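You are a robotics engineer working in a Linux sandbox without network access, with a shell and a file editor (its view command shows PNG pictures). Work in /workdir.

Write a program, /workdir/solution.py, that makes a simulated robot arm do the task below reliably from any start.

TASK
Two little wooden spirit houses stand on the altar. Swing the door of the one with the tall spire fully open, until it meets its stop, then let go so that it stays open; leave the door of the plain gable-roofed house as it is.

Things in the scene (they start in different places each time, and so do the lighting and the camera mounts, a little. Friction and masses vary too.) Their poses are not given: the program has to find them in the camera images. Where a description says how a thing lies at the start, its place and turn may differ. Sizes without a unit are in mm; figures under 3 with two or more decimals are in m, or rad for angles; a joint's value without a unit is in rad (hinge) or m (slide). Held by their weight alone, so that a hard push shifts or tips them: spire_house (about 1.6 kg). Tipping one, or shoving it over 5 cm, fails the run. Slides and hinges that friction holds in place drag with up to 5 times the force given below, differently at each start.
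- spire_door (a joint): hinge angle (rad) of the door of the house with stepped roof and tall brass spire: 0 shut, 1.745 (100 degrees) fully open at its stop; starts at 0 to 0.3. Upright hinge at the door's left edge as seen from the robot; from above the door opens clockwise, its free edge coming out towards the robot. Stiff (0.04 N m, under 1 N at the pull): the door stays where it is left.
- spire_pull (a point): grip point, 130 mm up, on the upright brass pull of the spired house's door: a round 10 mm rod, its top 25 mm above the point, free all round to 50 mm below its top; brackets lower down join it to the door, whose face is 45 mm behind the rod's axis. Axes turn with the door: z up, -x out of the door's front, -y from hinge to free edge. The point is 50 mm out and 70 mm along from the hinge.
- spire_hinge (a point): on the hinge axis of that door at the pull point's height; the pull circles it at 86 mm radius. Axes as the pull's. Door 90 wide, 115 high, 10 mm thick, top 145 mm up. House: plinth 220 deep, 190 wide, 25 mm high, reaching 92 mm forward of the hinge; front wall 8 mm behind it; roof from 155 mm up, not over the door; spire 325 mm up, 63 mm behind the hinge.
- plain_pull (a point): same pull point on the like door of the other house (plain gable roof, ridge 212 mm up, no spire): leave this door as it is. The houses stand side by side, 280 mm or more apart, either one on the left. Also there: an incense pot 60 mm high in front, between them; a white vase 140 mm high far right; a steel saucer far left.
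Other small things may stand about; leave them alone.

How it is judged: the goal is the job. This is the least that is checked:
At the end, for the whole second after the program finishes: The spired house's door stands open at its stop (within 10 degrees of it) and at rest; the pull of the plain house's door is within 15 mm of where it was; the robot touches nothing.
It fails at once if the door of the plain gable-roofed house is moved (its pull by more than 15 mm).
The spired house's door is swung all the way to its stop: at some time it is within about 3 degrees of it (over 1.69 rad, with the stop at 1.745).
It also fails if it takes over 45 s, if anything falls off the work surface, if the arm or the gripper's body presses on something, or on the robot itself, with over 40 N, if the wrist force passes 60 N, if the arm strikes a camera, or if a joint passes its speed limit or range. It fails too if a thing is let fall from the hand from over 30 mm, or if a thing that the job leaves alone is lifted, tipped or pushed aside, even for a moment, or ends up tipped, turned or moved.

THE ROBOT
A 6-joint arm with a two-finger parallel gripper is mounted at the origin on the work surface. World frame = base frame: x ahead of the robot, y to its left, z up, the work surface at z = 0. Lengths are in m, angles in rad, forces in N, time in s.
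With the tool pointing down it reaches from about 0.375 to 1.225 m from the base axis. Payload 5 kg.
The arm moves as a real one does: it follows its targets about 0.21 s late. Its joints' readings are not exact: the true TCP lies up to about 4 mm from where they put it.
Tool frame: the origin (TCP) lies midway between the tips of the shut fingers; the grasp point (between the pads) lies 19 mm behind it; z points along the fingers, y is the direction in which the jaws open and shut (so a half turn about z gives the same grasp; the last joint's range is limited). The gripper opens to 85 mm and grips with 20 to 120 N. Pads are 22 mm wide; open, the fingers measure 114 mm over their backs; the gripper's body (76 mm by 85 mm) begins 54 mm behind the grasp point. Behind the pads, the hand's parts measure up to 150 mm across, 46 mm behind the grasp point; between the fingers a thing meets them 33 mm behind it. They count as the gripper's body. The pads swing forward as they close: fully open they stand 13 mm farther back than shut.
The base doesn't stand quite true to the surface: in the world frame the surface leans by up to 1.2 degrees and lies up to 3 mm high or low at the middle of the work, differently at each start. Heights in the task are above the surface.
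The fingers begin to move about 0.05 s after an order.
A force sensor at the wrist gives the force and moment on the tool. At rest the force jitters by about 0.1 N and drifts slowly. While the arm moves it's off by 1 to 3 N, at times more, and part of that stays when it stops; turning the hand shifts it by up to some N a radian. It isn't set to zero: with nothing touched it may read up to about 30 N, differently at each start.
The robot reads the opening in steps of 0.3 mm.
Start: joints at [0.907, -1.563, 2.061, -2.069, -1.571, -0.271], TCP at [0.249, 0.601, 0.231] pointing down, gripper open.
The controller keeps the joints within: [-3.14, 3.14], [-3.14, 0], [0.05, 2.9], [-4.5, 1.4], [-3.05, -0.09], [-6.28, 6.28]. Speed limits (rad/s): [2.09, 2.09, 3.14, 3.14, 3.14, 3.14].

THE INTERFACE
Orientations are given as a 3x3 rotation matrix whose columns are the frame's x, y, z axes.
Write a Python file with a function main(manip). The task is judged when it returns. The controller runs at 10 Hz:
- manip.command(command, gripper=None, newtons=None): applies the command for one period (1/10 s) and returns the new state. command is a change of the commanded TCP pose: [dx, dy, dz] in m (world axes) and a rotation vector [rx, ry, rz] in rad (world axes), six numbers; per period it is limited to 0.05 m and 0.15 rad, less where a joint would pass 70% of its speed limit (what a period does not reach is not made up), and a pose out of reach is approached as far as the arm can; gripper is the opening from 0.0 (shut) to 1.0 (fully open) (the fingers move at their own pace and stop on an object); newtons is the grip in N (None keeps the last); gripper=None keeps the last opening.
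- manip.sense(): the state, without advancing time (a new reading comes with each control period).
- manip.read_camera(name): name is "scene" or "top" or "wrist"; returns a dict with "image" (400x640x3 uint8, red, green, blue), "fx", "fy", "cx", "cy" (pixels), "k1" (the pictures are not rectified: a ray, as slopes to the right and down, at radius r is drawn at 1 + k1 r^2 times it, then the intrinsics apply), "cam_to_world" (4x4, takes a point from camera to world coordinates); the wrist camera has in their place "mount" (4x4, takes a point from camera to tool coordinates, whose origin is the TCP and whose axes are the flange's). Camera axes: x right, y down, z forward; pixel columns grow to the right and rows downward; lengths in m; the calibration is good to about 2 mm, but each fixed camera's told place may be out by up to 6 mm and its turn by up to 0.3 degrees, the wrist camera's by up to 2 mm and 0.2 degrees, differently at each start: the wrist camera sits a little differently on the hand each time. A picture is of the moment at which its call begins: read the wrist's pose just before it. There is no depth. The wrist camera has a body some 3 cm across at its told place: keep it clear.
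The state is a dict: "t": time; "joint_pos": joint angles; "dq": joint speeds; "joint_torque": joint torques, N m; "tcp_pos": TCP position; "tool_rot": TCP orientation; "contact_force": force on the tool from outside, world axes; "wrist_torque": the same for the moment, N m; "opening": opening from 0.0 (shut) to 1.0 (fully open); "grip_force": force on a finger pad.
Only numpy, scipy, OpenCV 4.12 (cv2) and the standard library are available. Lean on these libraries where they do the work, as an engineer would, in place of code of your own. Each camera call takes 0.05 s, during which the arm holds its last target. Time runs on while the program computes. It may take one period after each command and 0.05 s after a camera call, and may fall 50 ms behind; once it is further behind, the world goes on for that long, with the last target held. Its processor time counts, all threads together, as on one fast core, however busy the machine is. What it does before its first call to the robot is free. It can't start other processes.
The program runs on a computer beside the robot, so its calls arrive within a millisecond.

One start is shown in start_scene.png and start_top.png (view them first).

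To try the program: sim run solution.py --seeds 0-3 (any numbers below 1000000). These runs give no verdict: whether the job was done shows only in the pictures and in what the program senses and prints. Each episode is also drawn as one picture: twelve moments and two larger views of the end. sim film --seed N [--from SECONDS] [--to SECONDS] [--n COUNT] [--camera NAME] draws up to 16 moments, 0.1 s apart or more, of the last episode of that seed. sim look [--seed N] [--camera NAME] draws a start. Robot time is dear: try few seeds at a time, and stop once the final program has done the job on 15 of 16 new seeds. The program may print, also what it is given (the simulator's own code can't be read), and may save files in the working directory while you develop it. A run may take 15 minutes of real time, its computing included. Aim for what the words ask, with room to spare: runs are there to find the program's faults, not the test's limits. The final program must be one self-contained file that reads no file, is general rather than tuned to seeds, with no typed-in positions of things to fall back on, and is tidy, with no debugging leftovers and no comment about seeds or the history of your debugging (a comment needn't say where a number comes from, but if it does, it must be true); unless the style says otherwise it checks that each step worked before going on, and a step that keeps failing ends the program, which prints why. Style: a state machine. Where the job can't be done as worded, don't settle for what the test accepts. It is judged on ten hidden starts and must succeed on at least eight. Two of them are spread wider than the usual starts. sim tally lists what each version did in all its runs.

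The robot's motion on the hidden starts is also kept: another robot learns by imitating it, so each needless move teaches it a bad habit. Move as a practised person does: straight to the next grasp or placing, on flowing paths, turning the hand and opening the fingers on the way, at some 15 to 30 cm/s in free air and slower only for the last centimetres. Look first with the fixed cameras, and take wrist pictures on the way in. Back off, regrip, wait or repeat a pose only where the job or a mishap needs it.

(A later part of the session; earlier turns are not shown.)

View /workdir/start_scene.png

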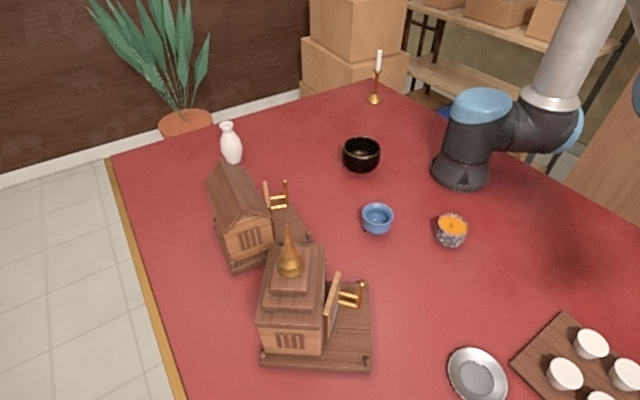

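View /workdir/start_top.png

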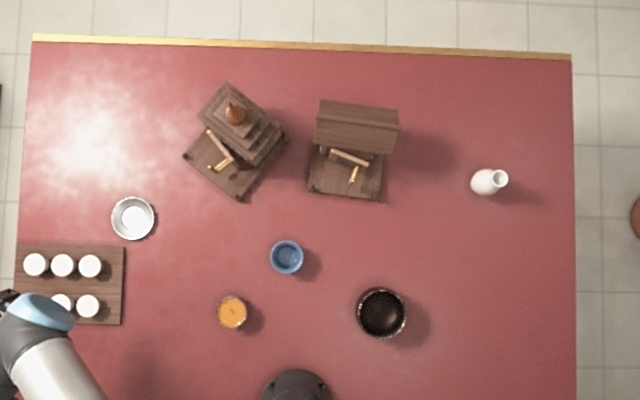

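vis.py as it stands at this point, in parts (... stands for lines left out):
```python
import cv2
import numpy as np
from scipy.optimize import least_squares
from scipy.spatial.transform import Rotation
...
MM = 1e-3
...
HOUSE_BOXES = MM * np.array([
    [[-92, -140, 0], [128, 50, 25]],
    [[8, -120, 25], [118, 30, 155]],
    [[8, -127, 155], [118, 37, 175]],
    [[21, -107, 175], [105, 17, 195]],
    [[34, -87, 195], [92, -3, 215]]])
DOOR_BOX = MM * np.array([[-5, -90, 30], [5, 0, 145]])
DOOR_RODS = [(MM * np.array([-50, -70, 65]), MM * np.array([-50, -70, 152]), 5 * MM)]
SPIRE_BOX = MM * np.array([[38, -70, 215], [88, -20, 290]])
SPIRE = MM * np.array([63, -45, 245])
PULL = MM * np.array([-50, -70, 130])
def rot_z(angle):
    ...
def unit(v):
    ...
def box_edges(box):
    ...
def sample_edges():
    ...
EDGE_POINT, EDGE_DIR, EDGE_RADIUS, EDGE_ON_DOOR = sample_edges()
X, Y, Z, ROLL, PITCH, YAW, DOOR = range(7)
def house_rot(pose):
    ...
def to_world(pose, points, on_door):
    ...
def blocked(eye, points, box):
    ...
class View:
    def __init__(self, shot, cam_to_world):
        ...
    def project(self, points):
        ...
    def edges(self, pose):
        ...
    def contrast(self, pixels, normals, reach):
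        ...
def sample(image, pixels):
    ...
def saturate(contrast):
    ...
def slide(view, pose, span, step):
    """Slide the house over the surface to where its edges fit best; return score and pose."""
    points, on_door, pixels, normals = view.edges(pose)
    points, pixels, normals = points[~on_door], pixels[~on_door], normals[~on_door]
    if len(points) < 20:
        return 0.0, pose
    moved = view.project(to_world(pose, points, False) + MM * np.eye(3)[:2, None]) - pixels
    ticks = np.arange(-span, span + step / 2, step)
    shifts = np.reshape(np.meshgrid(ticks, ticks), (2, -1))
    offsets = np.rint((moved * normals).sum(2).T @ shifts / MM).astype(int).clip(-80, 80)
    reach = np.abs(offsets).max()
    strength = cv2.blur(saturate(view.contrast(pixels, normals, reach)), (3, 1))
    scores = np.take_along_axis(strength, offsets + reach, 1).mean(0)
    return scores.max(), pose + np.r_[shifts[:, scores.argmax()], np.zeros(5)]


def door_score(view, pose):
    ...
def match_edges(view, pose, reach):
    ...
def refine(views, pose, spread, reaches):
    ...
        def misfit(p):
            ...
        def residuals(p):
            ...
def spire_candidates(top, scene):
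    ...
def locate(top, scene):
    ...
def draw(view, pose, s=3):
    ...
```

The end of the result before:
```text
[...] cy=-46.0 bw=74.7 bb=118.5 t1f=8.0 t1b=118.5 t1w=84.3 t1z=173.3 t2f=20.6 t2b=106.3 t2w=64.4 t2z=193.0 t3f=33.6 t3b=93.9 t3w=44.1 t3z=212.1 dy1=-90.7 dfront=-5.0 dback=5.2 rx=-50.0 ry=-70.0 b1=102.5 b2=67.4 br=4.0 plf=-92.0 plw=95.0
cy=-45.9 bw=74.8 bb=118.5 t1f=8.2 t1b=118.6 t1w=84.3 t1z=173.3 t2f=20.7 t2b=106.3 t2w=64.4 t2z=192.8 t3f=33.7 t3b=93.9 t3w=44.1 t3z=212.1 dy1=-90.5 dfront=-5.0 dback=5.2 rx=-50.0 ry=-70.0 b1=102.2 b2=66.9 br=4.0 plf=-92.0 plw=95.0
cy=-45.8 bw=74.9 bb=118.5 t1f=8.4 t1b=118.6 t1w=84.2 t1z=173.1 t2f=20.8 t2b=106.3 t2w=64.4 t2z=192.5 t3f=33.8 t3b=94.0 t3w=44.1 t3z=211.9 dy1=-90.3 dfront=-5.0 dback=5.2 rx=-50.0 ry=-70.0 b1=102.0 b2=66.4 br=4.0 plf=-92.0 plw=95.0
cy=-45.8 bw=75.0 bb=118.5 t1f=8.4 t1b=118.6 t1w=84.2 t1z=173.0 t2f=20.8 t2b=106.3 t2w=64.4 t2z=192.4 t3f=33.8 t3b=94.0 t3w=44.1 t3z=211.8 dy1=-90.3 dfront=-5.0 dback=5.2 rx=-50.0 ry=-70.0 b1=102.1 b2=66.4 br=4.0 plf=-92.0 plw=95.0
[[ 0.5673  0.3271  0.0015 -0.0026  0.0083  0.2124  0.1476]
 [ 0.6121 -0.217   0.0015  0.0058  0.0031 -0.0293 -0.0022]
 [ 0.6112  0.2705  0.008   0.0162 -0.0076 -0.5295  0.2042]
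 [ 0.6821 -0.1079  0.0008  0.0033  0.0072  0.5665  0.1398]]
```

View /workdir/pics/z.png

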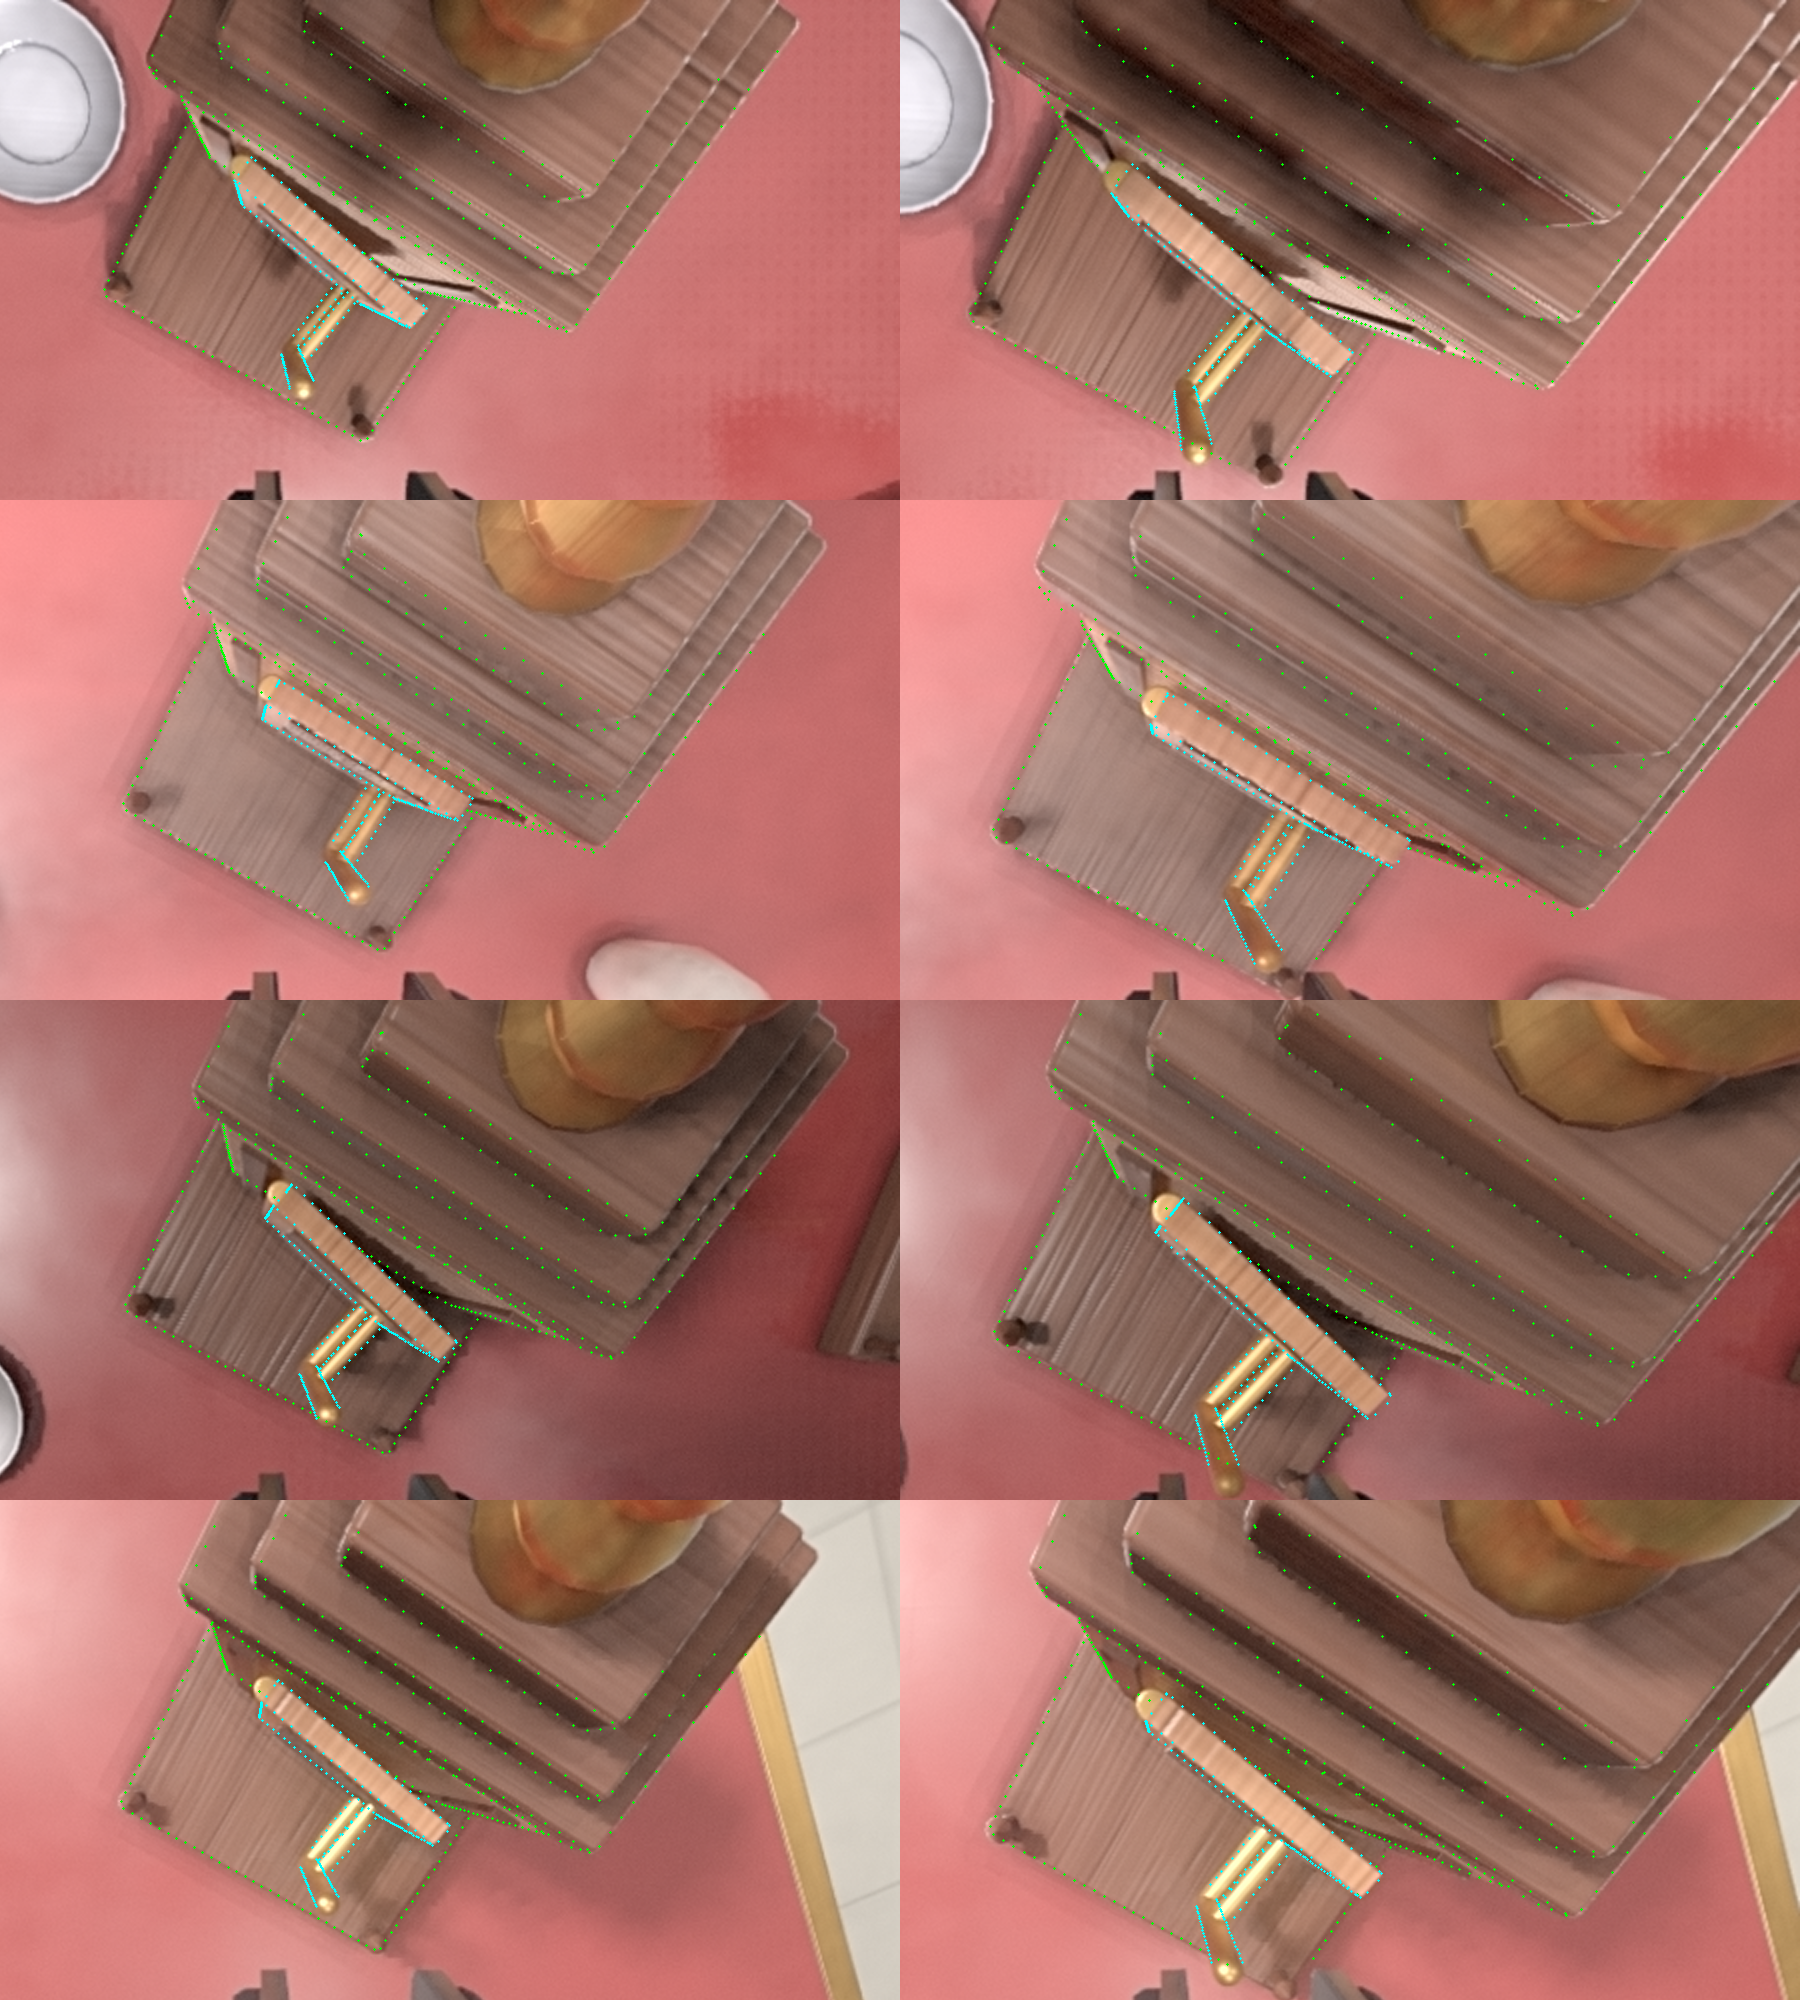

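```bash
cd /workdir; cat > solution.py <<'E'
"""Swing the door of the spired spirit house open to its stop and let go.

A wireframe of the house is fitted to picture edges, first in the fixed cameras and then in
wrist pictures taken on the way in. The hand comes down on the pull, carries it round the
hinge, feels for the stop, lets go and rises, and a last picture confirms the door's angle.

States: LOCATE -> APPROACH -> GRASP -> SWING -> RELEASE -> VERIFY -> DONE.
"""
from collections import namedtuple

import cv2
import numpy as np
from scipy.interpolate import BPoly
from scipy.optimize import least_squares
from scipy.spatial.transform import Rotation

cv2.setNumThreads(1)

MM = 1e-3
PERIOD = 0.1
UP = np.array([0.0, 0.0, 1.0])

# House frame: origin on the surface under the hinge, x into the house, y to its left, z up.
# Door parts are given with the door shut. Boxes are pairs of opposite corners.
HOUSE_BOXES = MM * np.array([
    [[-92, -141, 0], [128, 49, 25]],      # plinth
    [[8, -121, 25], [118, 29, 155]],      # walls
    [[8, -130, 155], [118, 38, 173]],     # roof steps
    [[21, -110, 173], [106, 18, 192]],
    [[34, -90, 192], [93, -2, 211]]])
SPIRE_BOX = MM * np.array([[38, -71, 211], [88, -21, 290]])
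SPIRE_BULB = MM * np.array([63, -46, 245])
DOOR_BOX = MM * np.array([[-5, -90, 30], [5, 0, 145]])
DOOR_RODS = [                             # ends and radius: the pull and its two brackets
    (MM * np.array([-50, -70, 65]), MM * np.array([-50, -70, 150]), 5 * MM),
    (MM * np.array([-44, -70, 101]), MM * np.array([-8, -70, 101]), 4 * MM),
    (MM * np.array([-44, -70, 66]), MM * np.array([-8, -70, 66]), 4 * MM)]
PULL_TCP = MM * np.array([-50, -70, 120])  # fingertips' place when holding the pull
DOOR_STOP = 1.745

# A house pose is [x, y, z, roll, pitch, yaw, door angle].
ROLL, PITCH, YAW, DOOR = 3, 4, 5, 6
FIXED_SPREAD = np.array([0.01, 0.01, 0.005, 0.005, 0.005, 0.05, 0.1])
WRIST_SPREAD = np.array([0.005, 0.005, 0.005, 0.01, 0.01, 0.03, 0.05])
MIN_FIT = 0.45                # share of the wireframe that must lie on picture edges
FINGER_ROW = 232              # the fingers fill the wrist picture below this row

OPENING = 0.4
STROKE = 85 * MM
GRIP_NEWTONS = 20
HAND_YAW = np.radians(30)     # relative to the house: keeps camera and hand clear of the roof
TRAVEL_HEIGHT = 0.30
HOVER = 60 * MM               # above PULL_TCP, where the fingertips clear the pull's top
CRUISE = 0.28
ACCELERATION = 0.6
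LOOK_HEIGHTS = (0.135, 0.105, 0.07)   # wrist pictures, by height above PULL_TCP
BUMP_NEWTONS = 10
SWING_RATE = 1.5
SWING_ACCELERATION = 3.0
CREEP_RATE = 0.12
CREEP_ZONE = 0.06             # the stop is felt for from this far before its expected angle
OVERTRAVEL = 0.04             # and no further than this beyond it
STOP_NEWTONS = 2.0
OPEN_ENOUGH = DOOR_STOP - 0.035
MAX_TRIES = 3


class StepFailed(Exception):
    """A step cannot be completed; the message says why."""


# ---------------------------------------------------------------- house geometry

def rot_z(angle):
    c, s = np.cos(angle), np.sin(angle)
    return np.array([[c, -s, 0], [s, c, 0], [0, 0, 1]])


def unit(vectors):
    return vectors / np.linalg.norm(vectors, axis=-1, keepdims=True)


def house_rot(pose):
    return Rotation.from_rotvec([pose[ROLL], pose[PITCH], 0]).as_matrix() @ rot_z(pose[YAW])


def with_door(pose, angle):
    return np.r_[pose[:DOOR], angle]


def to_world(pose, points, on_door):
    local = np.where(np.asarray(on_door)[..., None], points @ rot_z(pose[DOOR]), points)
    return local @ house_rot(pose).T + pose[:3]


def box_edges(box):
    for axis in range(3):
        for i, j in np.ndindex(2, 2):
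            ends = box.copy()
            ends[:, axis - 1], ends[:, axis - 2] = box[i, axis - 1], box[j, axis - 2]
            yield ends


def sample_wireframe():
    """Points along all edges, with direction, signed rod radius and whether on the door."""
    lines = [(a, b, 0, False) for box in HOUSE_BOXES for a, b in box_edges(box)]
    lines += [(a, b, 0, True) for a, b in box_edges(DOOR_BOX)]
    lines += [(a, b, side * radius, True) for a, b, radius in DOOR_RODS for side in (-1, 1)]
    rows = []
    for a, b, radius, on_door in lines:
        count = int(np.linalg.norm(b - a) / (4 * MM if on_door else 7 * MM))
        rows += [(a + (b - a) * (k + 0.5) / count, unit(b - a), radius, on_door)
                 for k in range(count)]
    return [np.array(column) for column in zip(*rows)]


EDGE_POINT, EDGE_DIRECTION, EDGE_RADIUS, EDGE_ON_DOOR = sample_wireframe()


def hidden_by(box, eye, points):
    rays = points - eye + 1e-9
    a, b = (box[0] + 0.3 * MM - eye) / rays, (box[1] - 0.3 * MM - eye) / rays
    enter, leave = np.minimum(a, b).max(1), np.maximum(a, b).min(1)
    return (enter < leave) & (enter < 1) & (leave > 0)


# ---------------------------------------------------------------- vision

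Edges = namedtuple("Edges", "points on_door pixels normals")


def sample(image, pixels):
    return cv2.remap(image, pixels.astype(np.float32), None, cv2.INTER_LINEAR,
                     borderMode=cv2.BORDER_REPLICATE)


def saturate(contrast):
    return contrast / (contrast + 0.2)


class View:
    """One calibrated picture."""

    def __init__(self, shot, cam_to_world, last_row=-6):
        self.focal = np.array([shot["fx"], shot["fy"]])
        self.centre = np.array([shot["cx"], shot["cy"]])
        self.k1 = shot["k1"]
        self.rot, self.eye = cam_to_world[:3, :3], cam_to_world[:3, 3]
        red, green, blue = cv2.split(cv2.GaussianBlur(np.float32(shot["image"]), (0, 0), 0.8))
        total = red + green + blue + 30
        self.yellow = (green - blue) / total
        self.features = cv2.merge([np.log(total), 8 * self.yellow, 4 * (red - green) / total])
        self.usable = np.zeros_like(total)
        self.usable[6:last_row, 6:-6] = 1

    def project(self, points):
        cam = (points - self.eye) @ self.rot
        slope = cam[..., :2] / np.maximum(cam[..., 2:], MM)
        radius2 = np.minimum((slope ** 2).sum(-1, keepdims=True), 3)
        return slope * (1 + self.k1 * radius2) * self.focal + self.centre

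    def edges(self, pose):
        """The wireframe's visible samples."""
        eye = (self.eye - pose[:3]) @ house_rot(pose)
        to_door = rot_z(-pose[DOOR])
        on_door = EDGE_ON_DOOR[:, None]
        sight = EDGE_POINT - np.where(on_door, eye @ to_door, eye)
        points = EDGE_POINT + EDGE_RADIUS[:, None] * unit(np.cross(EDGE_DIRECTION, sight))
        local = np.where(on_door, points @ to_door.T, points)
        hidden = hidden_by(DOOR_BOX, eye @ to_door, local @ to_door)
        for box in (*HOUSE_BOXES, SPIRE_BOX):
            hidden |= hidden_by(box, eye, local)
        pixels = self.project(to_world(pose, points, EDGE_ON_DOOR))
        along = self.project(to_world(pose, points + MM * EDGE_DIRECTION, EDGE_ON_DOOR)) - pixels
        keep = ~hidden & (sample(self.usable, pixels[:, None])[:, 0] > 0.99)
        normals = unit(along[keep] + 1e-9) @ [[0, 1], [-1, 0]]
        return Edges(points[keep], EDGE_ON_DOOR[keep], pixels[keep], normals)

    def contrast(self, edges, reach):
        """Colour change across each edge at offsets of -reach..reach pixels."""
        steps = np.arange(-reach - 1, reach + 2)[:, None]
        strip = sample(self.features, edges.pixels[:, None] + steps * edges.normals[:, None])
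        return np.linalg.norm(strip[:, 2:] - strip[:, :-2], axis=2)


def select(edges, mask):
    return Edges(*(column[mask] for column in edges))


def slide_house(view, pose, span, step):
    """Slide the house over the surface to where its edges fit best; return score and pose."""
    edges = view.edges(pose)
    edges = select(edges, ~edges.on_door)
    if len(edges.points) < 20:
        return 0.0, pose
    nudged = view.project(to_world(pose, edges.points, False) + MM * np.eye(3)[:2, None])
    pixels_per_metre = ((nudged - edges.pixels) * edges.normals).sum(2).T / MM
    ticks = np.arange(-span, span + step / 2, step)
    shifts = np.reshape(np.meshgrid(ticks, ticks), (2, -1))
    offsets = np.rint(pixels_per_metre @ shifts).astype(int).clip(-80, 80)
    reach = np.abs(offsets).max()
    strength = cv2.blur(saturate(view.contrast(edges, reach)), (3, 1))
    scores = np.take_along_axis(strength, offsets + reach, 1).mean(0)
    return scores.max(), pose + np.r_[shifts[:, scores.argmax()], np.zeros(5)]


def turn_door(view, pose, low, high):
    """The pose with the door at the angle in low..high where its edges fit best."""
    def score(trial):
        edges = view.edges(trial)
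        if edges.on_door.sum() < 5:
            return 0.0
        return saturate(view.contrast(select(edges, edges.on_door), 1).max(1)).mean()

    return max((with_door(pose, angle) for angle in np.arange(low, high, 0.025)), key=score)


def match_edges(view, pose, reach):
    """Move each wireframe sample onto a nearby picture edge; weight 0 where there is none."""
    edges = view.edges(pose)
    if len(edges.points) == 0:
        return edges, np.zeros(0)
    contrast = view.contrast(edges, reach + 1)
    left, mid, right = contrast[:, :-2], contrast[:, 1:-1], contrast[:, 2:]
    steps = np.arange(-reach, reach + 1)
    strength = saturate(mid) * ((mid >= left) & (mid > right) & (mid > 0.06))
    best = (strength * np.exp(-0.5 * (steps / reach) ** 2)).argmax(1)
    pick = np.arange(len(best)), best
    offset = steps[best] + 0.5 * (right - left)[pick] / np.maximum((2 * mid - left - right)[pick], 1e-6)
    return edges._replace(pixels=edges.pixels + offset[:, None] * edges.normals), strength[pick]


def refine(views, prior, spread, reaches):
    """Fit the pose to the views' edges; return it and the share of samples that fit."""
    pose = prior
    for reach in reaches:
        matches, weights = zip(*(match_edges(view, pose, reach) for view in views))
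        weight = np.concatenate(weights)

        def misfit(trial):
            return np.concatenate([
                ((view.project(to_world(trial, m.points, m.on_door)) - m.pixels) * m.normals).sum(1)
                for view, m in zip(views, matches)])

        def residuals(trial):
            error = misfit(trial)
            softened = error / (1 + (error / (0.3 * reach)) ** 2) ** 0.25
            return np.r_[0.5 * weight * softened, (trial - prior) / spread]

        pose = least_squares(residuals, pose, x_scale=spread, max_nfev=5).x
    fitting = (np.abs(misfit(pose)) < 1.2) & (weight > 0)
    return pose, fitting.sum() / max(len(weight), 100)


def spire_candidates(top, scene):
    """Places at the spire's height where both fixed cameras see a brass-coloured blob."""
    xs, ys = np.arange(0.3, 1.2, 3 * MM), np.arange(-0.7, 0.7, 3 * MM)
    grid = np.stack(np.broadcast_arrays(xs, ys[:, None], SPIRE_BULB[2]), -1)
    brass = []
    for view in (top, scene):
        blobs = cv2.GaussianBlur(view.yellow, (0, 0), 3) - cv2.GaussianBlur(view.yellow, (0, 0), 12)
        brass.append(np.maximum(sample(blobs * view.usable, view.project(grid)), 0))
    score = brass[0] * (brass[1] + 0.01)
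    peaks = (score == cv2.dilate(score, np.ones((21, 21)))) & (score > 0.4 * score.max())
    return grid[peaks][np.argsort(-score[peaks])[:4]]


def find_house(top, scene):
    """Pose of the spired house from the fixed cameras, and how well it fits."""
    trials = []
    for spire in spire_candidates(top, scene):
        for yaw in np.radians(np.arange(-72, 73, 4)):
            guess = np.r_[spire - rot_z(yaw) @ SPIRE_BULB, 0, 0, yaw, 0.15]
            score, pose = slide_house(top, guess, 12 * MM, 2 * MM)
            trials.append((score + slide_house(scene, pose, 15 * MM, 2.5 * MM)[0], pose))
    if not trials:
        return None, 0.0
    pose, _ = refine([top], max(trials, key=lambda trial: trial[0])[1], FIXED_SPREAD, (3,))
    return refine([top], turn_door(top, pose, 0, 0.5), FIXED_SPREAD, (3, 2))


# ---------------------------------------------------------------- motion

def hand_rot(yaw):
    """Tool pointing down, with its x axis (the camera's side) at the given heading."""
    return rot_z(yaw) @ np.diag([1.0, -1.0, -1.0])


class Arm:
    """The robot, driven by absolute targets."""

    def __init__(self, manip):
        self.manip = manip
        self.state = manip.sense()
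        self.pos = np.array(self.state["tcp_pos"])
        self.rot = np.array(self.state["tool_rot"])

    def step(self, pos=None, rot=None, opening=None):
        pos = self.pos if pos is None else pos
        rot = self.rot if rot is None else rot
        turn = Rotation.from_matrix(rot @ self.rot.T).as_rotvec()
        self.state = self.manip.command(np.r_[pos - self.pos, turn], gripper=opening,
                                        newtons=GRIP_NEWTONS)
        self.pos, self.rot = pos, rot

    def wait_for(self, condition, periods, opening=None):
        for _ in range(periods):
            self.step(opening=opening)
            if condition():
                return True
        return False

    def rise(self, height, periods):
        start = self.pos
        for u in np.linspace(0, 1, periods + 1)[1:]:
            self.step(start + UP * height * u * u * (3 - 2 * u))

    def gap(self):
        return self.state["opening"] * STROKE

    def force(self):
        return np.array(self.state["contact_force"])

    def lag(self):
        return np.linalg.norm(self.pos - self.state["tcp_pos"])

    def fixed_view(self, name):
        shot = self.manip.read_camera(name)
        return View(shot, np.array(shot["cam_to_world"]))

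    def wrist_view(self):
        state = self.manip.sense()
        shot = self.manip.read_camera("wrist")
        tool = np.eye(4)
        tool[:3, :3], tool[:3, 3] = state["tool_rot"], state["tcp_pos"]
        return View(shot, tool @ shot["mount"], FINGER_ROW)


def approach_path(start, goal, front):
    """Points and arc lengths of a path that arches in from the house's front and ends upright."""
    hover = goal + HOVER * UP
    controls = np.array([start, start + 0.35 * (hover - start), hover + 0.04 * front, hover])
    if np.linalg.norm(hover - start) > 0.1:
        controls[1:3, 2] = TRAVEL_HEIGHT
    else:
        controls[1:3] = hover
    points = np.vstack([BPoly(controls[:, None], [0, 1])(np.linspace(0, 1, 100)), goal])
    return points, np.r_[0, np.cumsum(np.linalg.norm(np.diff(points, axis=0), axis=1))]


# ---------------------------------------------------------------- the task

class Task:
    """The state machine: each state is a method that returns the next one, or None when done."""

    def __init__(self, manip):
        self.arm = Arm(manip)
        self.house = None
        self.views = []           # wrist pictures that agree with self.house
        self.failures = {}

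    def run(self):
        state = self.locate
        while state:
            state = state()

    def retry(self, reason, state):
        self.failures[reason] = self.failures.get(reason, 0) + 1
        if self.failures[reason] >= MAX_TRIES:
            raise StepFailed(reason)
        print(f"Trying again: {reason}.")
        return state

    def look(self):
        """Improve the house's pose with a wrist picture; say whether the picture fitted."""
        view, pose = self.arm.wrist_view(), self.house
        if not self.views:
            _, pose = slide_house(view, pose, 30 * MM, 1.5 * MM)
            pose = turn_door(view, pose, pose[DOOR] - 0.15, pose[DOOR] + 0.16)
            pose, _ = refine([view], pose, WRIST_SPREAD, (5,))
        views = self.views[-2:] + [view]
        pose, fit = refine(views, pose, WRIST_SPREAD, (3, 2))
        if fit >= MIN_FIT:
            self.house, self.views = pose, views
        return fit >= MIN_FIT

    def pull(self):
        return to_world(self.house, PULL_TCP, True)

    def locate(self):
        self.house, fit = find_house(self.arm.fixed_view("top"), self.arm.fixed_view("scene"))
        if fit < MIN_FIT:
            return self.retry("the spired house was not found", self.locate)
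        return self.approach

    def approach(self):
        """One sweep to the pull; wrist pictures correct its end on the way down."""
        arm, goal, start_rot = self.arm, self.pull(), self.arm.rot
        points, lengths = approach_path(arm.pos, goal, -house_rot(self.house)[:, 0])
        yaw = self.house[YAW] + HAND_YAW - max(0.0, self.house[DOOR] - 0.3)
        turn = Rotation.from_matrix(hand_rot(yaw) @ start_rot.T).as_rotvec()
        looks = [height for height in LOOK_HEIGHTS]
        travelled, speed, correction, free_force = 0.0, 0.0, np.zeros(3), None
        while travelled < lengths[-1]:
            left = lengths[-1] - travelled
            speed = min(CRUISE, speed + ACCELERATION * PERIOD, 0.035 + 1.2 * left)
            travelled = min(lengths[-1], travelled + speed * PERIOD)
            correction += 0.4 * (self.pull() - goal - correction)
            on_path = np.array([np.interp(travelled, lengths, column) for column in points.T])
            u = min(1.0, travelled / max(lengths[-1] - 0.15, 0.5 * lengths[-1]))
            rot = Rotation.from_rotvec(turn * u * u * (3 - 2 * u)).as_matrix() @ start_rot
            arm.step(on_path + correction, rot, OPENING)

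            offset = arm.state["tcp_pos"] - self.pull()
            if looks and offset[2] < looks[0] and np.linalg.norm(offset[:2]) < 0.11:
                looks.pop(0)
                self.look()
            if lengths[-1] - travelled > HOVER - 10 * MM:
                free_force = arm.force()
            elif not self.views:
                arm.rise(HOVER, 6)
                return self.retry("the wrist camera does not find the house", self.approach)
            elif np.linalg.norm(arm.force() - free_force) > BUMP_NEWTONS:
                return self.back_off("the hand bumped into something above the pull")
        return self.grasp

    def back_off(self, reason):
        self.arm.wait_for(lambda: self.arm.state["opening"] > 0.8 * OPENING, 8, OPENING)
        self.arm.rise(self.pull()[2] + 1.5 * HOVER - self.arm.pos[2], 8)
        self.views = []
        return self.retry(reason, self.approach)

    def grasp(self):
        arm = self.arm
        arm.step(self.pull())
        held = arm.wait_for(lambda: arm.state["grip_force"] > 0.5 * GRIP_NEWTONS, 12, 0.0)
        if not (held and 6 * MM < arm.gap() < 14 * MM):
            return self.back_off("the fingers did not close on the pull")
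        return self.swing

    def swing(self):
        """Carry the pull round the hinge, slowing to a creep until the stop is felt."""
        arm, start = self.arm, self.house[DOOR]
        hinge, axis = self.house[:3], house_rot(self.house)[:, 2]
        lever, start_rot = arm.pos - hinge, arm.rot
        angle, rate, drags = start, 0.0, []
        while angle < DOOR_STOP + OVERTRAVEL:
            to_creep = max(0.0, DOOR_STOP - CREEP_ZONE - angle)
            rate = min(SWING_RATE, rate + SWING_ACCELERATION * PERIOD, CREEP_RATE + 3.5 * to_creep)
            angle += rate * PERIOD
            turn = Rotation.from_rotvec((start - angle) * axis).as_matrix()
            arm.step(hinge + turn @ lever, turn @ start_rot)
            if arm.gap() < 5 * MM:
                self.house = with_door(self.house, min(angle, DOOR_STOP))
                return self.back_off("the pull slipped from the fingers")
            drags.append(arm.force() @ unit(np.cross(axis, turn @ lever)))
            if to_creep == 0 and drags[-1] - min(drags[-4:]) > STOP_NEWTONS:
                break
        self.house = with_door(self.house, DOOR_STOP)
        return self.release

    def release(self):
        arm = self.arm
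        if not arm.wait_for(lambda: arm.state["opening"] > 0.6 * OPENING, 10, OPENING):
            return self.retry("the fingers did not open", self.release)
        arm.rise(1.5 * HOVER, 7)
        arm.wait_for(lambda: arm.lag() < 5 * MM, 5)
        return self.verify

    def verify(self):
        self.views = []
        if not self.look():
            return self.retry("the door's angle could not be seen", self.verify)
        if self.house[DOOR] < OPEN_ENOUGH:
            return self.retry("the door is short of its stop", self.approach)
        print(f"The door stands open at {np.degrees(self.house[DOOR]):.1f} degrees.")
        return None


def main(manip):
    try:
        Task(manip).run()
    except StepFailed as failure:
        print(f"Stopped: {failure}.")
E
cat > dbg_tail.py <<'E'

import pickle
_main=main
class Log:
    def __init__(s,m): s.m=m;s.rec=[];s.shots=[]
    def sense(s): return s.m.sense()
    def command(s,c,gripper=None,newtons=None):
        st=s.m.command(c,gripper=gripper,newtons=newtons);s.rec.append((CUR[0],np.array(c),gripper,st));return st
    def read_camera(s,n):
        st=s.m.sense();c=s.m.read_camera(n);s.shots.append((n,st,c));return c
CUR=[None];TASK=[None];HIST=[]
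def _run(self):
    TASK[0]=self
    state=self.locate
    while state:
        CUR[0]=state.__name__;state=state();HIST.append((CUR[0],self.house.copy()));print(' ',CUR[0],'end t=%.2f'%self.arm.manip.sense()['t'],end='')
Task.run=_run
_ref=refine
def refine(v,p,s,r):
    p,f=_ref(v,p,s,r)
    if r[-1]==2: print('\n   fit',len(v),p,round(f,2),to_world(p,PULL_TCP,True),end='')
    return p,f
def main(manip):
    np.set_printoptions(precision=4,suppress=True,linewidth=170)
    L=Log(manip)
    try:_main(L)
    finally:
        L.read_camera('scene');L.read_camera('top')
        pickle.dump((L.rec,L.shots,HIST),open('/workdir/data/r_%d.pkl'%(L.shots[0][2]['cam_to_world'][0,3]*1e6),'wb'))
        print('log r_%d'%(L.shots[0][2]['cam_to_world'][0,3]*1e6))
E
cat solution.py dbg_tail.py > dbg.py; sim run dbg.py --seeds 1-2
```

```text
seed 1: ran (10.74 s, 0.24 s of it while the program computed)
  peaks (forces smoothed over 0.04 s; joint_speed as a share of its limit): {'wrist_N': 11.6, 'joint_speed': 0.54}
  printed:
    
       fit 1 [ 0.6069 -0.2057  0.0007 -0.0008 -0.0004 -0.0258  0.0035] 0.75 [ 0.5548 -0.2741  0.1207]  locate end t=0.34
       fit 1 [ 0.6115 -0.2156  0.0035 -0.0047 -0.0014 -0.0322 -0.0174] 0.64 [ 0.5603 -0.2842  0.1238]
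       fit 2 [ 0.6114 -0.216   0.003  -0.0048  0.0006 -0.0296 -0.0135] 0.64 [ 0.5604 -0.2846  0.1234]
       fit 3 [ 0.612  -0.2162  0.0023 -0.0035 -0.0015 -0.0282 -0.0125] 0.61 [ 0.5607 -0.285   0.1225]  approach end t=5.29  grasp end t=5.69  swing end t=8.19  release end t=9.29
       fit 1 [ 0.6124 -0.2158  0.0027 -0.0104  0.0084 -0.0168  1.7586] 0.71 [ 0.555  -0.1514  0.1225]The door stands open at 100.8 degrees.
      verify end t=9.34log r_435243
seed 2: ran (8.75 s, 0.25 s of it while the program computed)
  peaks (forces smoothed over 0.04 s; joint_speed as a share of its limit): {'wrist_N': 37.95, 'joint_speed': 0.53}
  printed:
    
       fit 1 [ 0.6183  0.2729  0.0013  0.0011 -0.0005 -0.5378 -0.0036] 0.7 [0.5395 0.238  0.1212]  locate end t=0.35
       fit 1 [ 0.6133  0.2703  0.0039 -0.005   0.0121 -0.5416  0.0471] 0.52 [0.5343 0.2405 0.125 ]
       fit 2 [ 0.6127  0.2708  0.0032 -0.0075  0.0144 -0.5366  0.0454] 0.52 [0.5342 0.2407 0.1246]
       fit 3 [ 0.6125  0.2708  0.0033 -0.0084  0.0151 -0.5371  0.0403] 0.51 [0.5342 0.2405 0.1247]  approach end t=3.70  grasp end t=4.10  swing end t=6.20  release end t=7.30
       fit 1 [ 0.6105  0.2714  0.0076 -0.0168  0.0129 -0.5243  1.7634] 0.79 [0.5921 0.3571 0.1264]The door stands open at 101.0 degrees.
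      verify end t=7.35log r_421069
seed 1 drawn, picture: /workdir/pics/film_18_1.png
seed 2 drawn, picture: /workdir/pics/film_18_2.png
2 run
```

View /workdir/pics/film_18_1.png

```bash
cd /workdir; cat > an.py <<'E'
import sys,pickle
from solution import *
np.set_printoptions(precision=1,suppress=True,linewidth=170)
for f in sys.argv[1:]:
    rec,shots,H=pickle.load(open(f'data/{f}.pkl','rb'));h=dict(H)['approach']
    i0=[i for i,r in enumerate(rec) if r[0]=='grasp'][0];f0=rec[i0-8][3]['contact_force']
    for n,c,g,s in rec[i0-12:]:
        r=(s['tcp_pos']-h[:3])*[1,1,0];u=unit(r);t=-np.cross(UP,u);F=s['contact_force']-f0
        l=r@rot_z(h[YAW]);a=(np.arctan2(-70,-50)-np.arctan2(l[1],l[0])+1)%(2*np.pi)-1
        print(f"{s['t']:.2f} {n:8s} ang {a:.3f} r {np.linalg.norm(r)*1e3:.1f} z {s['tcp_pos'][2]*1e3:.1f} tan {F@t:5.1f} rad {F@u:5.1f} z {F[2]:5.1f} gap {s['opening']*85:.1f} grip {s['grip_force']:.1f}")
E
python3 an.py r_435243 r_421069
```

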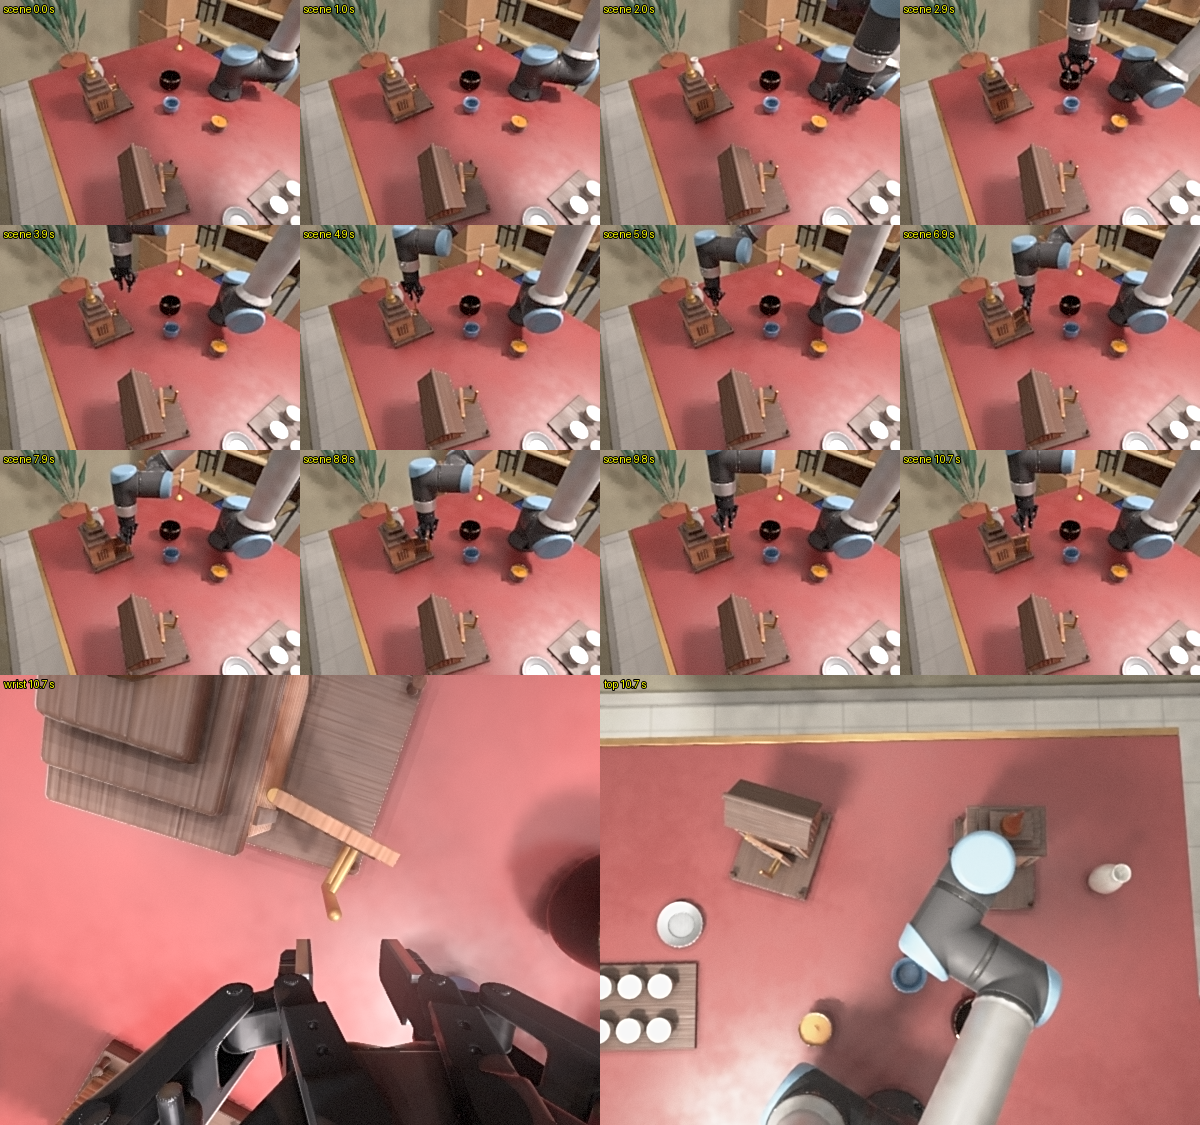

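```text
4.14 approach ang 0.394 r 82.8 z 216.5 tan   0.3 rad  -0.4 z   0.4 gap 33.9 grip 0.0
4.24 approach ang 0.256 r 83.6 z 208.9 tan  -0.0 rad   0.1 z   0.1 gap 33.9 grip 0.0
4.34 approach ang 0.144 r 84.4 z 199.4 tan  -0.5 rad   0.0 z   0.3 gap 33.9 grip 0.0
4.44 approach ang 0.070 r 84.9 z 189.0 tan  -0.3 rad   0.1 z   0.3 gap 33.9 grip 0.0
4.59 approach ang 0.022 r 85.3 z 174.9 tan   0.0 rad   0.0 z   0.0 gap 33.9 grip 0.0
4.69 approach ang 0.008 r 85.4 z 167.0 tan  -0.4 rad   0.0 z  -0.4 gap 33.9 grip 0.0
4.79 approach ang 0.001 r 85.6 z 159.0 tan   0.4 rad   0.0 z   0.1 gap 33.9 grip 0.0
4.89 approach ang -0.003 r 85.7 z 151.5 tan   0.2 rad  -0.4 z  -0.4 gap 33.9 grip 0.0
4.99 approach ang -0.005 r 85.7 z 144.6 tan   0.3 rad   0.3 z   0.1 gap 33.9 grip 0.0
5.09 approach ang -0.006 r 85.7 z 138.4 tan   0.5 rad  -0.1 z   0.1 gap 33.9 grip 0.0
5.19 approach ang -0.007 r 85.7 z 133.0 tan   0.2 rad  -0.1 z   0.3 gap 33.9 grip 0.0
5.29 approach ang -0.007 r 85.8 z 128.3 tan   0.5 rad   0.2 z  -0.4 gap 33.9 grip 0.0
5.39 grasp    ang -0.007 r 85.8 z 125.2 tan   0.5 rad  -0.0 z  -0.6 gap 33.9 grip 0.0
5.49 grasp    ang -0.007 r 85.8 z 123.6 tan   0.0 rad  -0.3 z  -0.5 gap 28.1 grip 0.0
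5.59 grasp    ang -0.007 r 85.8 z 122.9 tan   0.2 rad  -0.3 z  -0.3 gap 13.3 grip 0.0
5.69 grasp    ang -0.010 r 85.9 z 122.9 tan   1.1 rad   2.0 z   3.9 gap 9.0 grip 23.8
5.79 swing    ang -0.010 r 85.9 z 122.9 tan  -0.6 rad   1.6 z   3.1 gap 9.0 grip 23.8
5.89 swing    ang 0.002 r 85.9 z 122.9 tan  -0.5 rad   0.9 z   3.0 gap 9.0 grip 23.8
5.99 swing    ang 0.037 r 85.8 z 122.9 tan  -0.4 rad   1.1 z   3.8 gap 9.0 grip 23.8
6.09 swing    ang 0.097 r 85.6 z 122.9 tan  -0.4 rad   0.0 z   4.4 gap 9.0 grip 23.8
6.19 swing    ang 0.187 r 85.3 z 122.9 tan   0.3 rad  -0.1 z   4.4 gap 9.0 grip 23.7
6.29 swing    ang 0.305 r 85.0 z 122.9 tan   0.1 rad   1.9 z   5.7 gap 9.0 grip 23.8
6.39 swing    ang 0.441 r 84.7 z 123.0 tan   1.7 rad   3.6 z   7.2 gap 9.0 grip 23.9
6.49 swing    ang 0.585 r 84.4 z 123.0 tan   1.3 rad   4.4 z   8.0 gap 9.0 grip 24.1
6.59 swing    ang 0.734 r 84.1 z 123.0 tan   2.0 rad   4.9 z   9.4 gap 9.0 grip 24.2
6.69 swing    ang 0.883 r 83.9 z 123.1 tan   1.4 rad   5.6 z  11.6 gap 9.0 grip 24.5
6.79 swing    ang 1.034 r 83.9 z 123.0 tan   2.4 rad   5.8 z  10.4 gap 9.0 grip 24.8
6.89 swing    ang 1.184 r 83.9 z 123.0 tan   2.0 rad   5.6 z  10.8 gap 9.0 grip 25.1
6.99 swing    ang 1.326 r 84.0 z 122.9 tan   2.8 rad   3.6 z   8.0 gap 9.0 grip 25.2
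7.09 swing    ang 1.445 r 84.3 z 122.9 tan   3.1 rad   0.4 z   4.0 gap 9.0 grip 25.1
7.19 swing    ang 1.534 r 84.7 z 122.8 tan   2.7 rad   1.3 z   3.7 gap 9.0 grip 25.3
7.29 swing    ang 1.596 r 85.0 z 122.8 tan   2.0 rad   0.4 z   3.5 gap 9.0 grip 25.4
7.39 swing    ang 1.639 r 85.3 z 122.8 tan   1.9 rad   1.1 z   3.3 gap 9.0 grip 25.5
7.49 swing    ang 1.668 r 85.4 z 122.7 tan   2.3 rad   1.1 z   3.5 gap 9.0 grip 25.5
7.59 swing    ang 1.688 r 85.6 z 122.7 tan   2.0 rad   1.4 z   3.1 gap 9.0 grip 25.5
7.69 swing    ang 1.703 r 85.5 z 122.7 tan   1.9 rad   1.3 z   3.0 gap 9.0 grip 25.6
7.79 swing    ang 1.716 r 85.5 z 122.7 tan   1.7 rad   1.5 z   3.4 gap 9.0 grip 25.6
7.89 swing    ang 1.728 r 85.6 z 122.6 tan   2.1 rad   1.6 z   3.0 gap 9.0 grip 25.6
7.99 swing    ang 1.741 r 85.6 z 122.7 tan   2.2 rad   1.9 z   3.6 gap 9.0 grip 25.6
8.09 swing    ang 1.753 r 85.7 z 122.6 tan   1.9 rad   2.2 z   3.3 gap 9.0 grip 25.6
8.19 swing    ang 1.765 r 85.6 z 122.7 tan   2.2 rad   2.7 z   3.0 gap 9.0 grip 25.6
8.29 release  ang 1.775 r 86.1 z 122.3 tan   0.5 rad   7.8 z   0.0 gap 15.1 grip 0.0
8.39 release  ang 1.782 r 86.4 z 122.0 tan   0.5 rad   7.1 z   0.0 gap 29.8 grip 0.0
8.49 release  ang 1.785 r 86.5 z 122.2 tan   0.8 rad   7.2 z  -0.7 gap 33.9 grip 0.0
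8.59 release  ang 1.786 r 86.6 z 124.4 tan   0.7 rad   7.5 z  -1.1 gap 33.9 grip 0.0
8.69 release  ang 1.787 r 86.6 z 131.2 tan   0.4 rad   7.3 z  -1.5 gap 33.9 grip 0.0
8.79 release  ang 1.788 r 86.4 z 143.1 tan   0.8 rad   7.0 z  -1.0 gap 33.9 grip 0.0
8.89 release  ang 1.789 r 86.2 z 158.8 tan  -0.1 rad   6.9 z  -0.9 gap 33.9 grip 0.0
8.99 release  ang 1.790 r 86.0 z 175.8 tan   0.4 rad   7.1 z  -0.2 gap 33.9 grip 0.0
9.09 release  ang 1.790 r 85.9 z 191.2 tan   0.3 rad   7.3 z   0.1 gap 33.9 grip 0.0
9.19 release  ang 1.790 r 86.0 z 202.2 tan   0.7 rad   7.1 z   1.0 gap 33.9 grip 0.0
9.29 release  ang 1.790 r 86.2 z 207.9 tan   0.9 rad   7.8 z   0.3 gap 33.9 grip 0.0
2.50 approach ang 0.271 r 95.1 z 221.6 tan  -0.1 rad   0.3 z  -0.2 gap 33.9 grip 0.0
2.65 approach ang 0.157 r 89.0 z 206.8 tan   0.3 rad   0.1 z  -0.6 gap 33.9 grip 0.0
2.75 approach ang 0.104 r 86.4 z 197.8 tan   0.5 rad  -0.2 z  -0.7 gap 33.9 grip 0.0
2.85 approach ang 0.070 r 84.7 z 187.9 tan   0.5 rad   0.3 z  -0.4 gap 33.9 grip 0.0
3.00 approach ang 0.049 r 83.9 z 174.2 tan   0.0 rad   0.0 z   0.0 gap 33.9 grip 0.0
3.10 approach ang 0.045 r 83.7 z 166.7 tan   0.5 rad   0.0 z  -0.6 gap 33.9 grip 0.0
3.20 approach ang 0.044 r 83.7 z 159.1 tan   0.2 rad   0.5 z  -0.1 gap 33.9 grip 0.0
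3.30 approach ang 0.044 r 83.7 z 151.9 tan  -0.1 rad   0.1 z  -0.3 gap 33.9 grip 0.0
3.40 approach ang 0.043 r 83.8 z 145.3 tan   0.3 rad   0.3 z  -0.4 gap 33.9 grip 0.0
3.50 approach ang 0.043 r 83.8 z 139.4 tan   0.3 rad   0.2 z  -0.2 gap 33.9 grip 0.0
3.60 approach ang 0.044 r 83.9 z 134.2 tan   0.3 rad   0.3 z  -0.1 gap 33.9 grip 0.0
3.70 approach ang 0.044 r 83.9 z 129.7 tan   0.1 rad   0.4 z  -0.4 gap 33.9 grip 0.0
3.80 grasp    ang 0.044 r 84.0 z 126.9 tan   0.4 rad  -0.0 z  -0.1 gap 33.9 grip 0.0
3.90 grasp    ang 0.044 r 83.9 z 125.6 tan   2.1 rad  -1.3 z   1.1 gap 28.1 grip 0.7
4.00 grasp    ang 0.044 r 83.7 z 125.2 tan   1.8 rad  -2.4 z   0.4 gap 13.3 grip 0.9
4.10 grasp    ang 0.043 r 83.6 z 125.2 tan   0.7 rad   1.5 z   5.5 gap 9.0 grip 23.8
4.20 swing    ang 0.045 r 83.6 z 125.2 tan  -0.9 rad   2.7 z   6.8 gap 9.0 grip 24.0
4.30 swing    ang 0.057 r 83.6 z 125.1 tan  -1.4 rad   3.7 z   8.0 gap 9.0 grip 24.2
4.40 swing    ang 0.092 r 83.5 z 125.2 tan  -1.2 rad   6.6 z  10.4 gap 9.0 grip 24.6
4.50 swing    ang 0.155 r 83.4 z 125.2 tan  -0.5 rad   8.9 z  15.0 gap 9.0 grip 25.1
4.60 swing    ang 0.247 r 83.1 z 125.2 tan  -1.6 rad   9.3 z  16.5 gap 9.0 grip 25.5
4.70 swing    ang 0.370 r 82.7 z 125.3 tan  -1.8 rad  10.8 z  19.9 gap 9.0 grip 26.0
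4.80 swing    ang 0.511 r 82.4 z 125.4 tan  -0.8 rad  11.6 z  22.0 gap 9.0 grip 26.5
4.90 swing    ang 0.662 r 82.4 z 125.5 tan  -1.5 rad  12.8 z  23.8 gap 9.0 grip 26.6
5.00 swing    ang 0.815 r 82.5 z 125.6 tan  -1.8 rad  12.8 z  24.1 gap 9.0 grip 26.6
5.10 swing    ang 0.971 r 82.6 z 125.7 tan  -1.6 rad   9.4 z  25.5 gap 9.0 grip 26.4
5.20 swing    ang 1.125 r 82.8 z 125.8 tan  -1.8 rad   5.6 z  24.3 gap 9.0 grip 26.0
5.30 swing    ang 1.279 r 83.1 z 125.9 tan  -2.1 rad   1.4 z  25.4 gap 9.0 grip 25.7
5.40 swing    ang 1.417 r 83.4 z 125.9 tan  -1.9 rad  -5.2 z  26.2 gap 9.0 grip 25.4
5.50 swing    ang 1.529 r 83.9 z 125.9 tan  -3.1 rad  -8.9 z  29.2 gap 9.0 grip 25.3
5.60 swing    ang 1.609 r 84.6 z 125.9 tan  -1.7 rad  -7.9 z  31.2 gap 9.0 grip 25.3
5.70 swing    ang 1.664 r 85.2 z 125.9 tan  -1.4 rad  -8.3 z  31.9 gap 9.0 grip 25.5
5.80 swing    ang 1.701 r 85.5 z 125.8 tan  -1.4 rad  -7.9 z  32.0 gap 9.0 grip 25.6
5.90 swing    ang 1.726 r 85.7 z 125.8 tan  -1.4 rad  -7.6 z  32.2 gap 9.0 grip 25.7
6.00 swing    ang 1.743 r 85.9 z 125.8 tan  -1.4 rad  -7.2 z  32.3 gap 9.0 grip 25.7
6.10 swing    ang 1.758 r 86.0 z 125.8 tan  -1.4 rad  -6.8 z  32.4 gap 9.0 grip 25.8
6.20 swing    ang 1.768 r 86.3 z 125.7 tan  -6.5 rad  -1.9 z  36.0 gap 9.0 grip 26.2
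6.30 release  ang 1.766 r 86.5 z 124.5 tan  -1.1 rad   2.2 z  -1.1 gap 15.1 grip 0.0
6.40 release  ang 1.761 r 86.6 z 123.1 tan  -1.6 rad   2.4 z  -0.4 gap 29.8 grip 0.0
6.50 release  ang 1.763 r 86.5 z 123.1 tan  -1.4 rad   2.3 z  -1.0 gap 33.9 grip 0.0
6.60 release  ang 1.763 r 86.6 z 125.2 tan  -1.6 rad   2.1 z  -1.4 gap 33.9 grip 0.0
6.70 release  ang 1.763 r 86.6 z 131.9 tan  -0.7 rad   2.6 z  -1.6 gap 33.9 grip 0.0
6.80 release  ang 1.766 r 86.6 z 144.0 tan  -0.1 rad   2.7 z  -1.2 gap 33.9 grip 0.0
6.90 release  ang 1.768 r 86.6 z 159.7 tan  -1.3 rad   2.4 z  -0.2 gap 33.9 grip 0.0
7.00 release  ang 1.770 r 86.6 z 176.7 tan  -0.5 rad   2.3 z  -0.2 gap 33.9 grip 0.0
7.10 release  ang 1.771 r 86.6 z 192.1 tan  -1.1 rad   2.7 z   0.6 gap 33.9 grip 0.0
7.20 release  ang 1.771 r 86.6 z 203.1 tan  -1.0 rad   2.1 z   0.6 gap 33.9 grip 0.0
7.30 release  ang 1.770 r 86.7 z 208.9 tan  -1.0 rad   2.4 z   0.3 gap 33.9 grip 0.0
```

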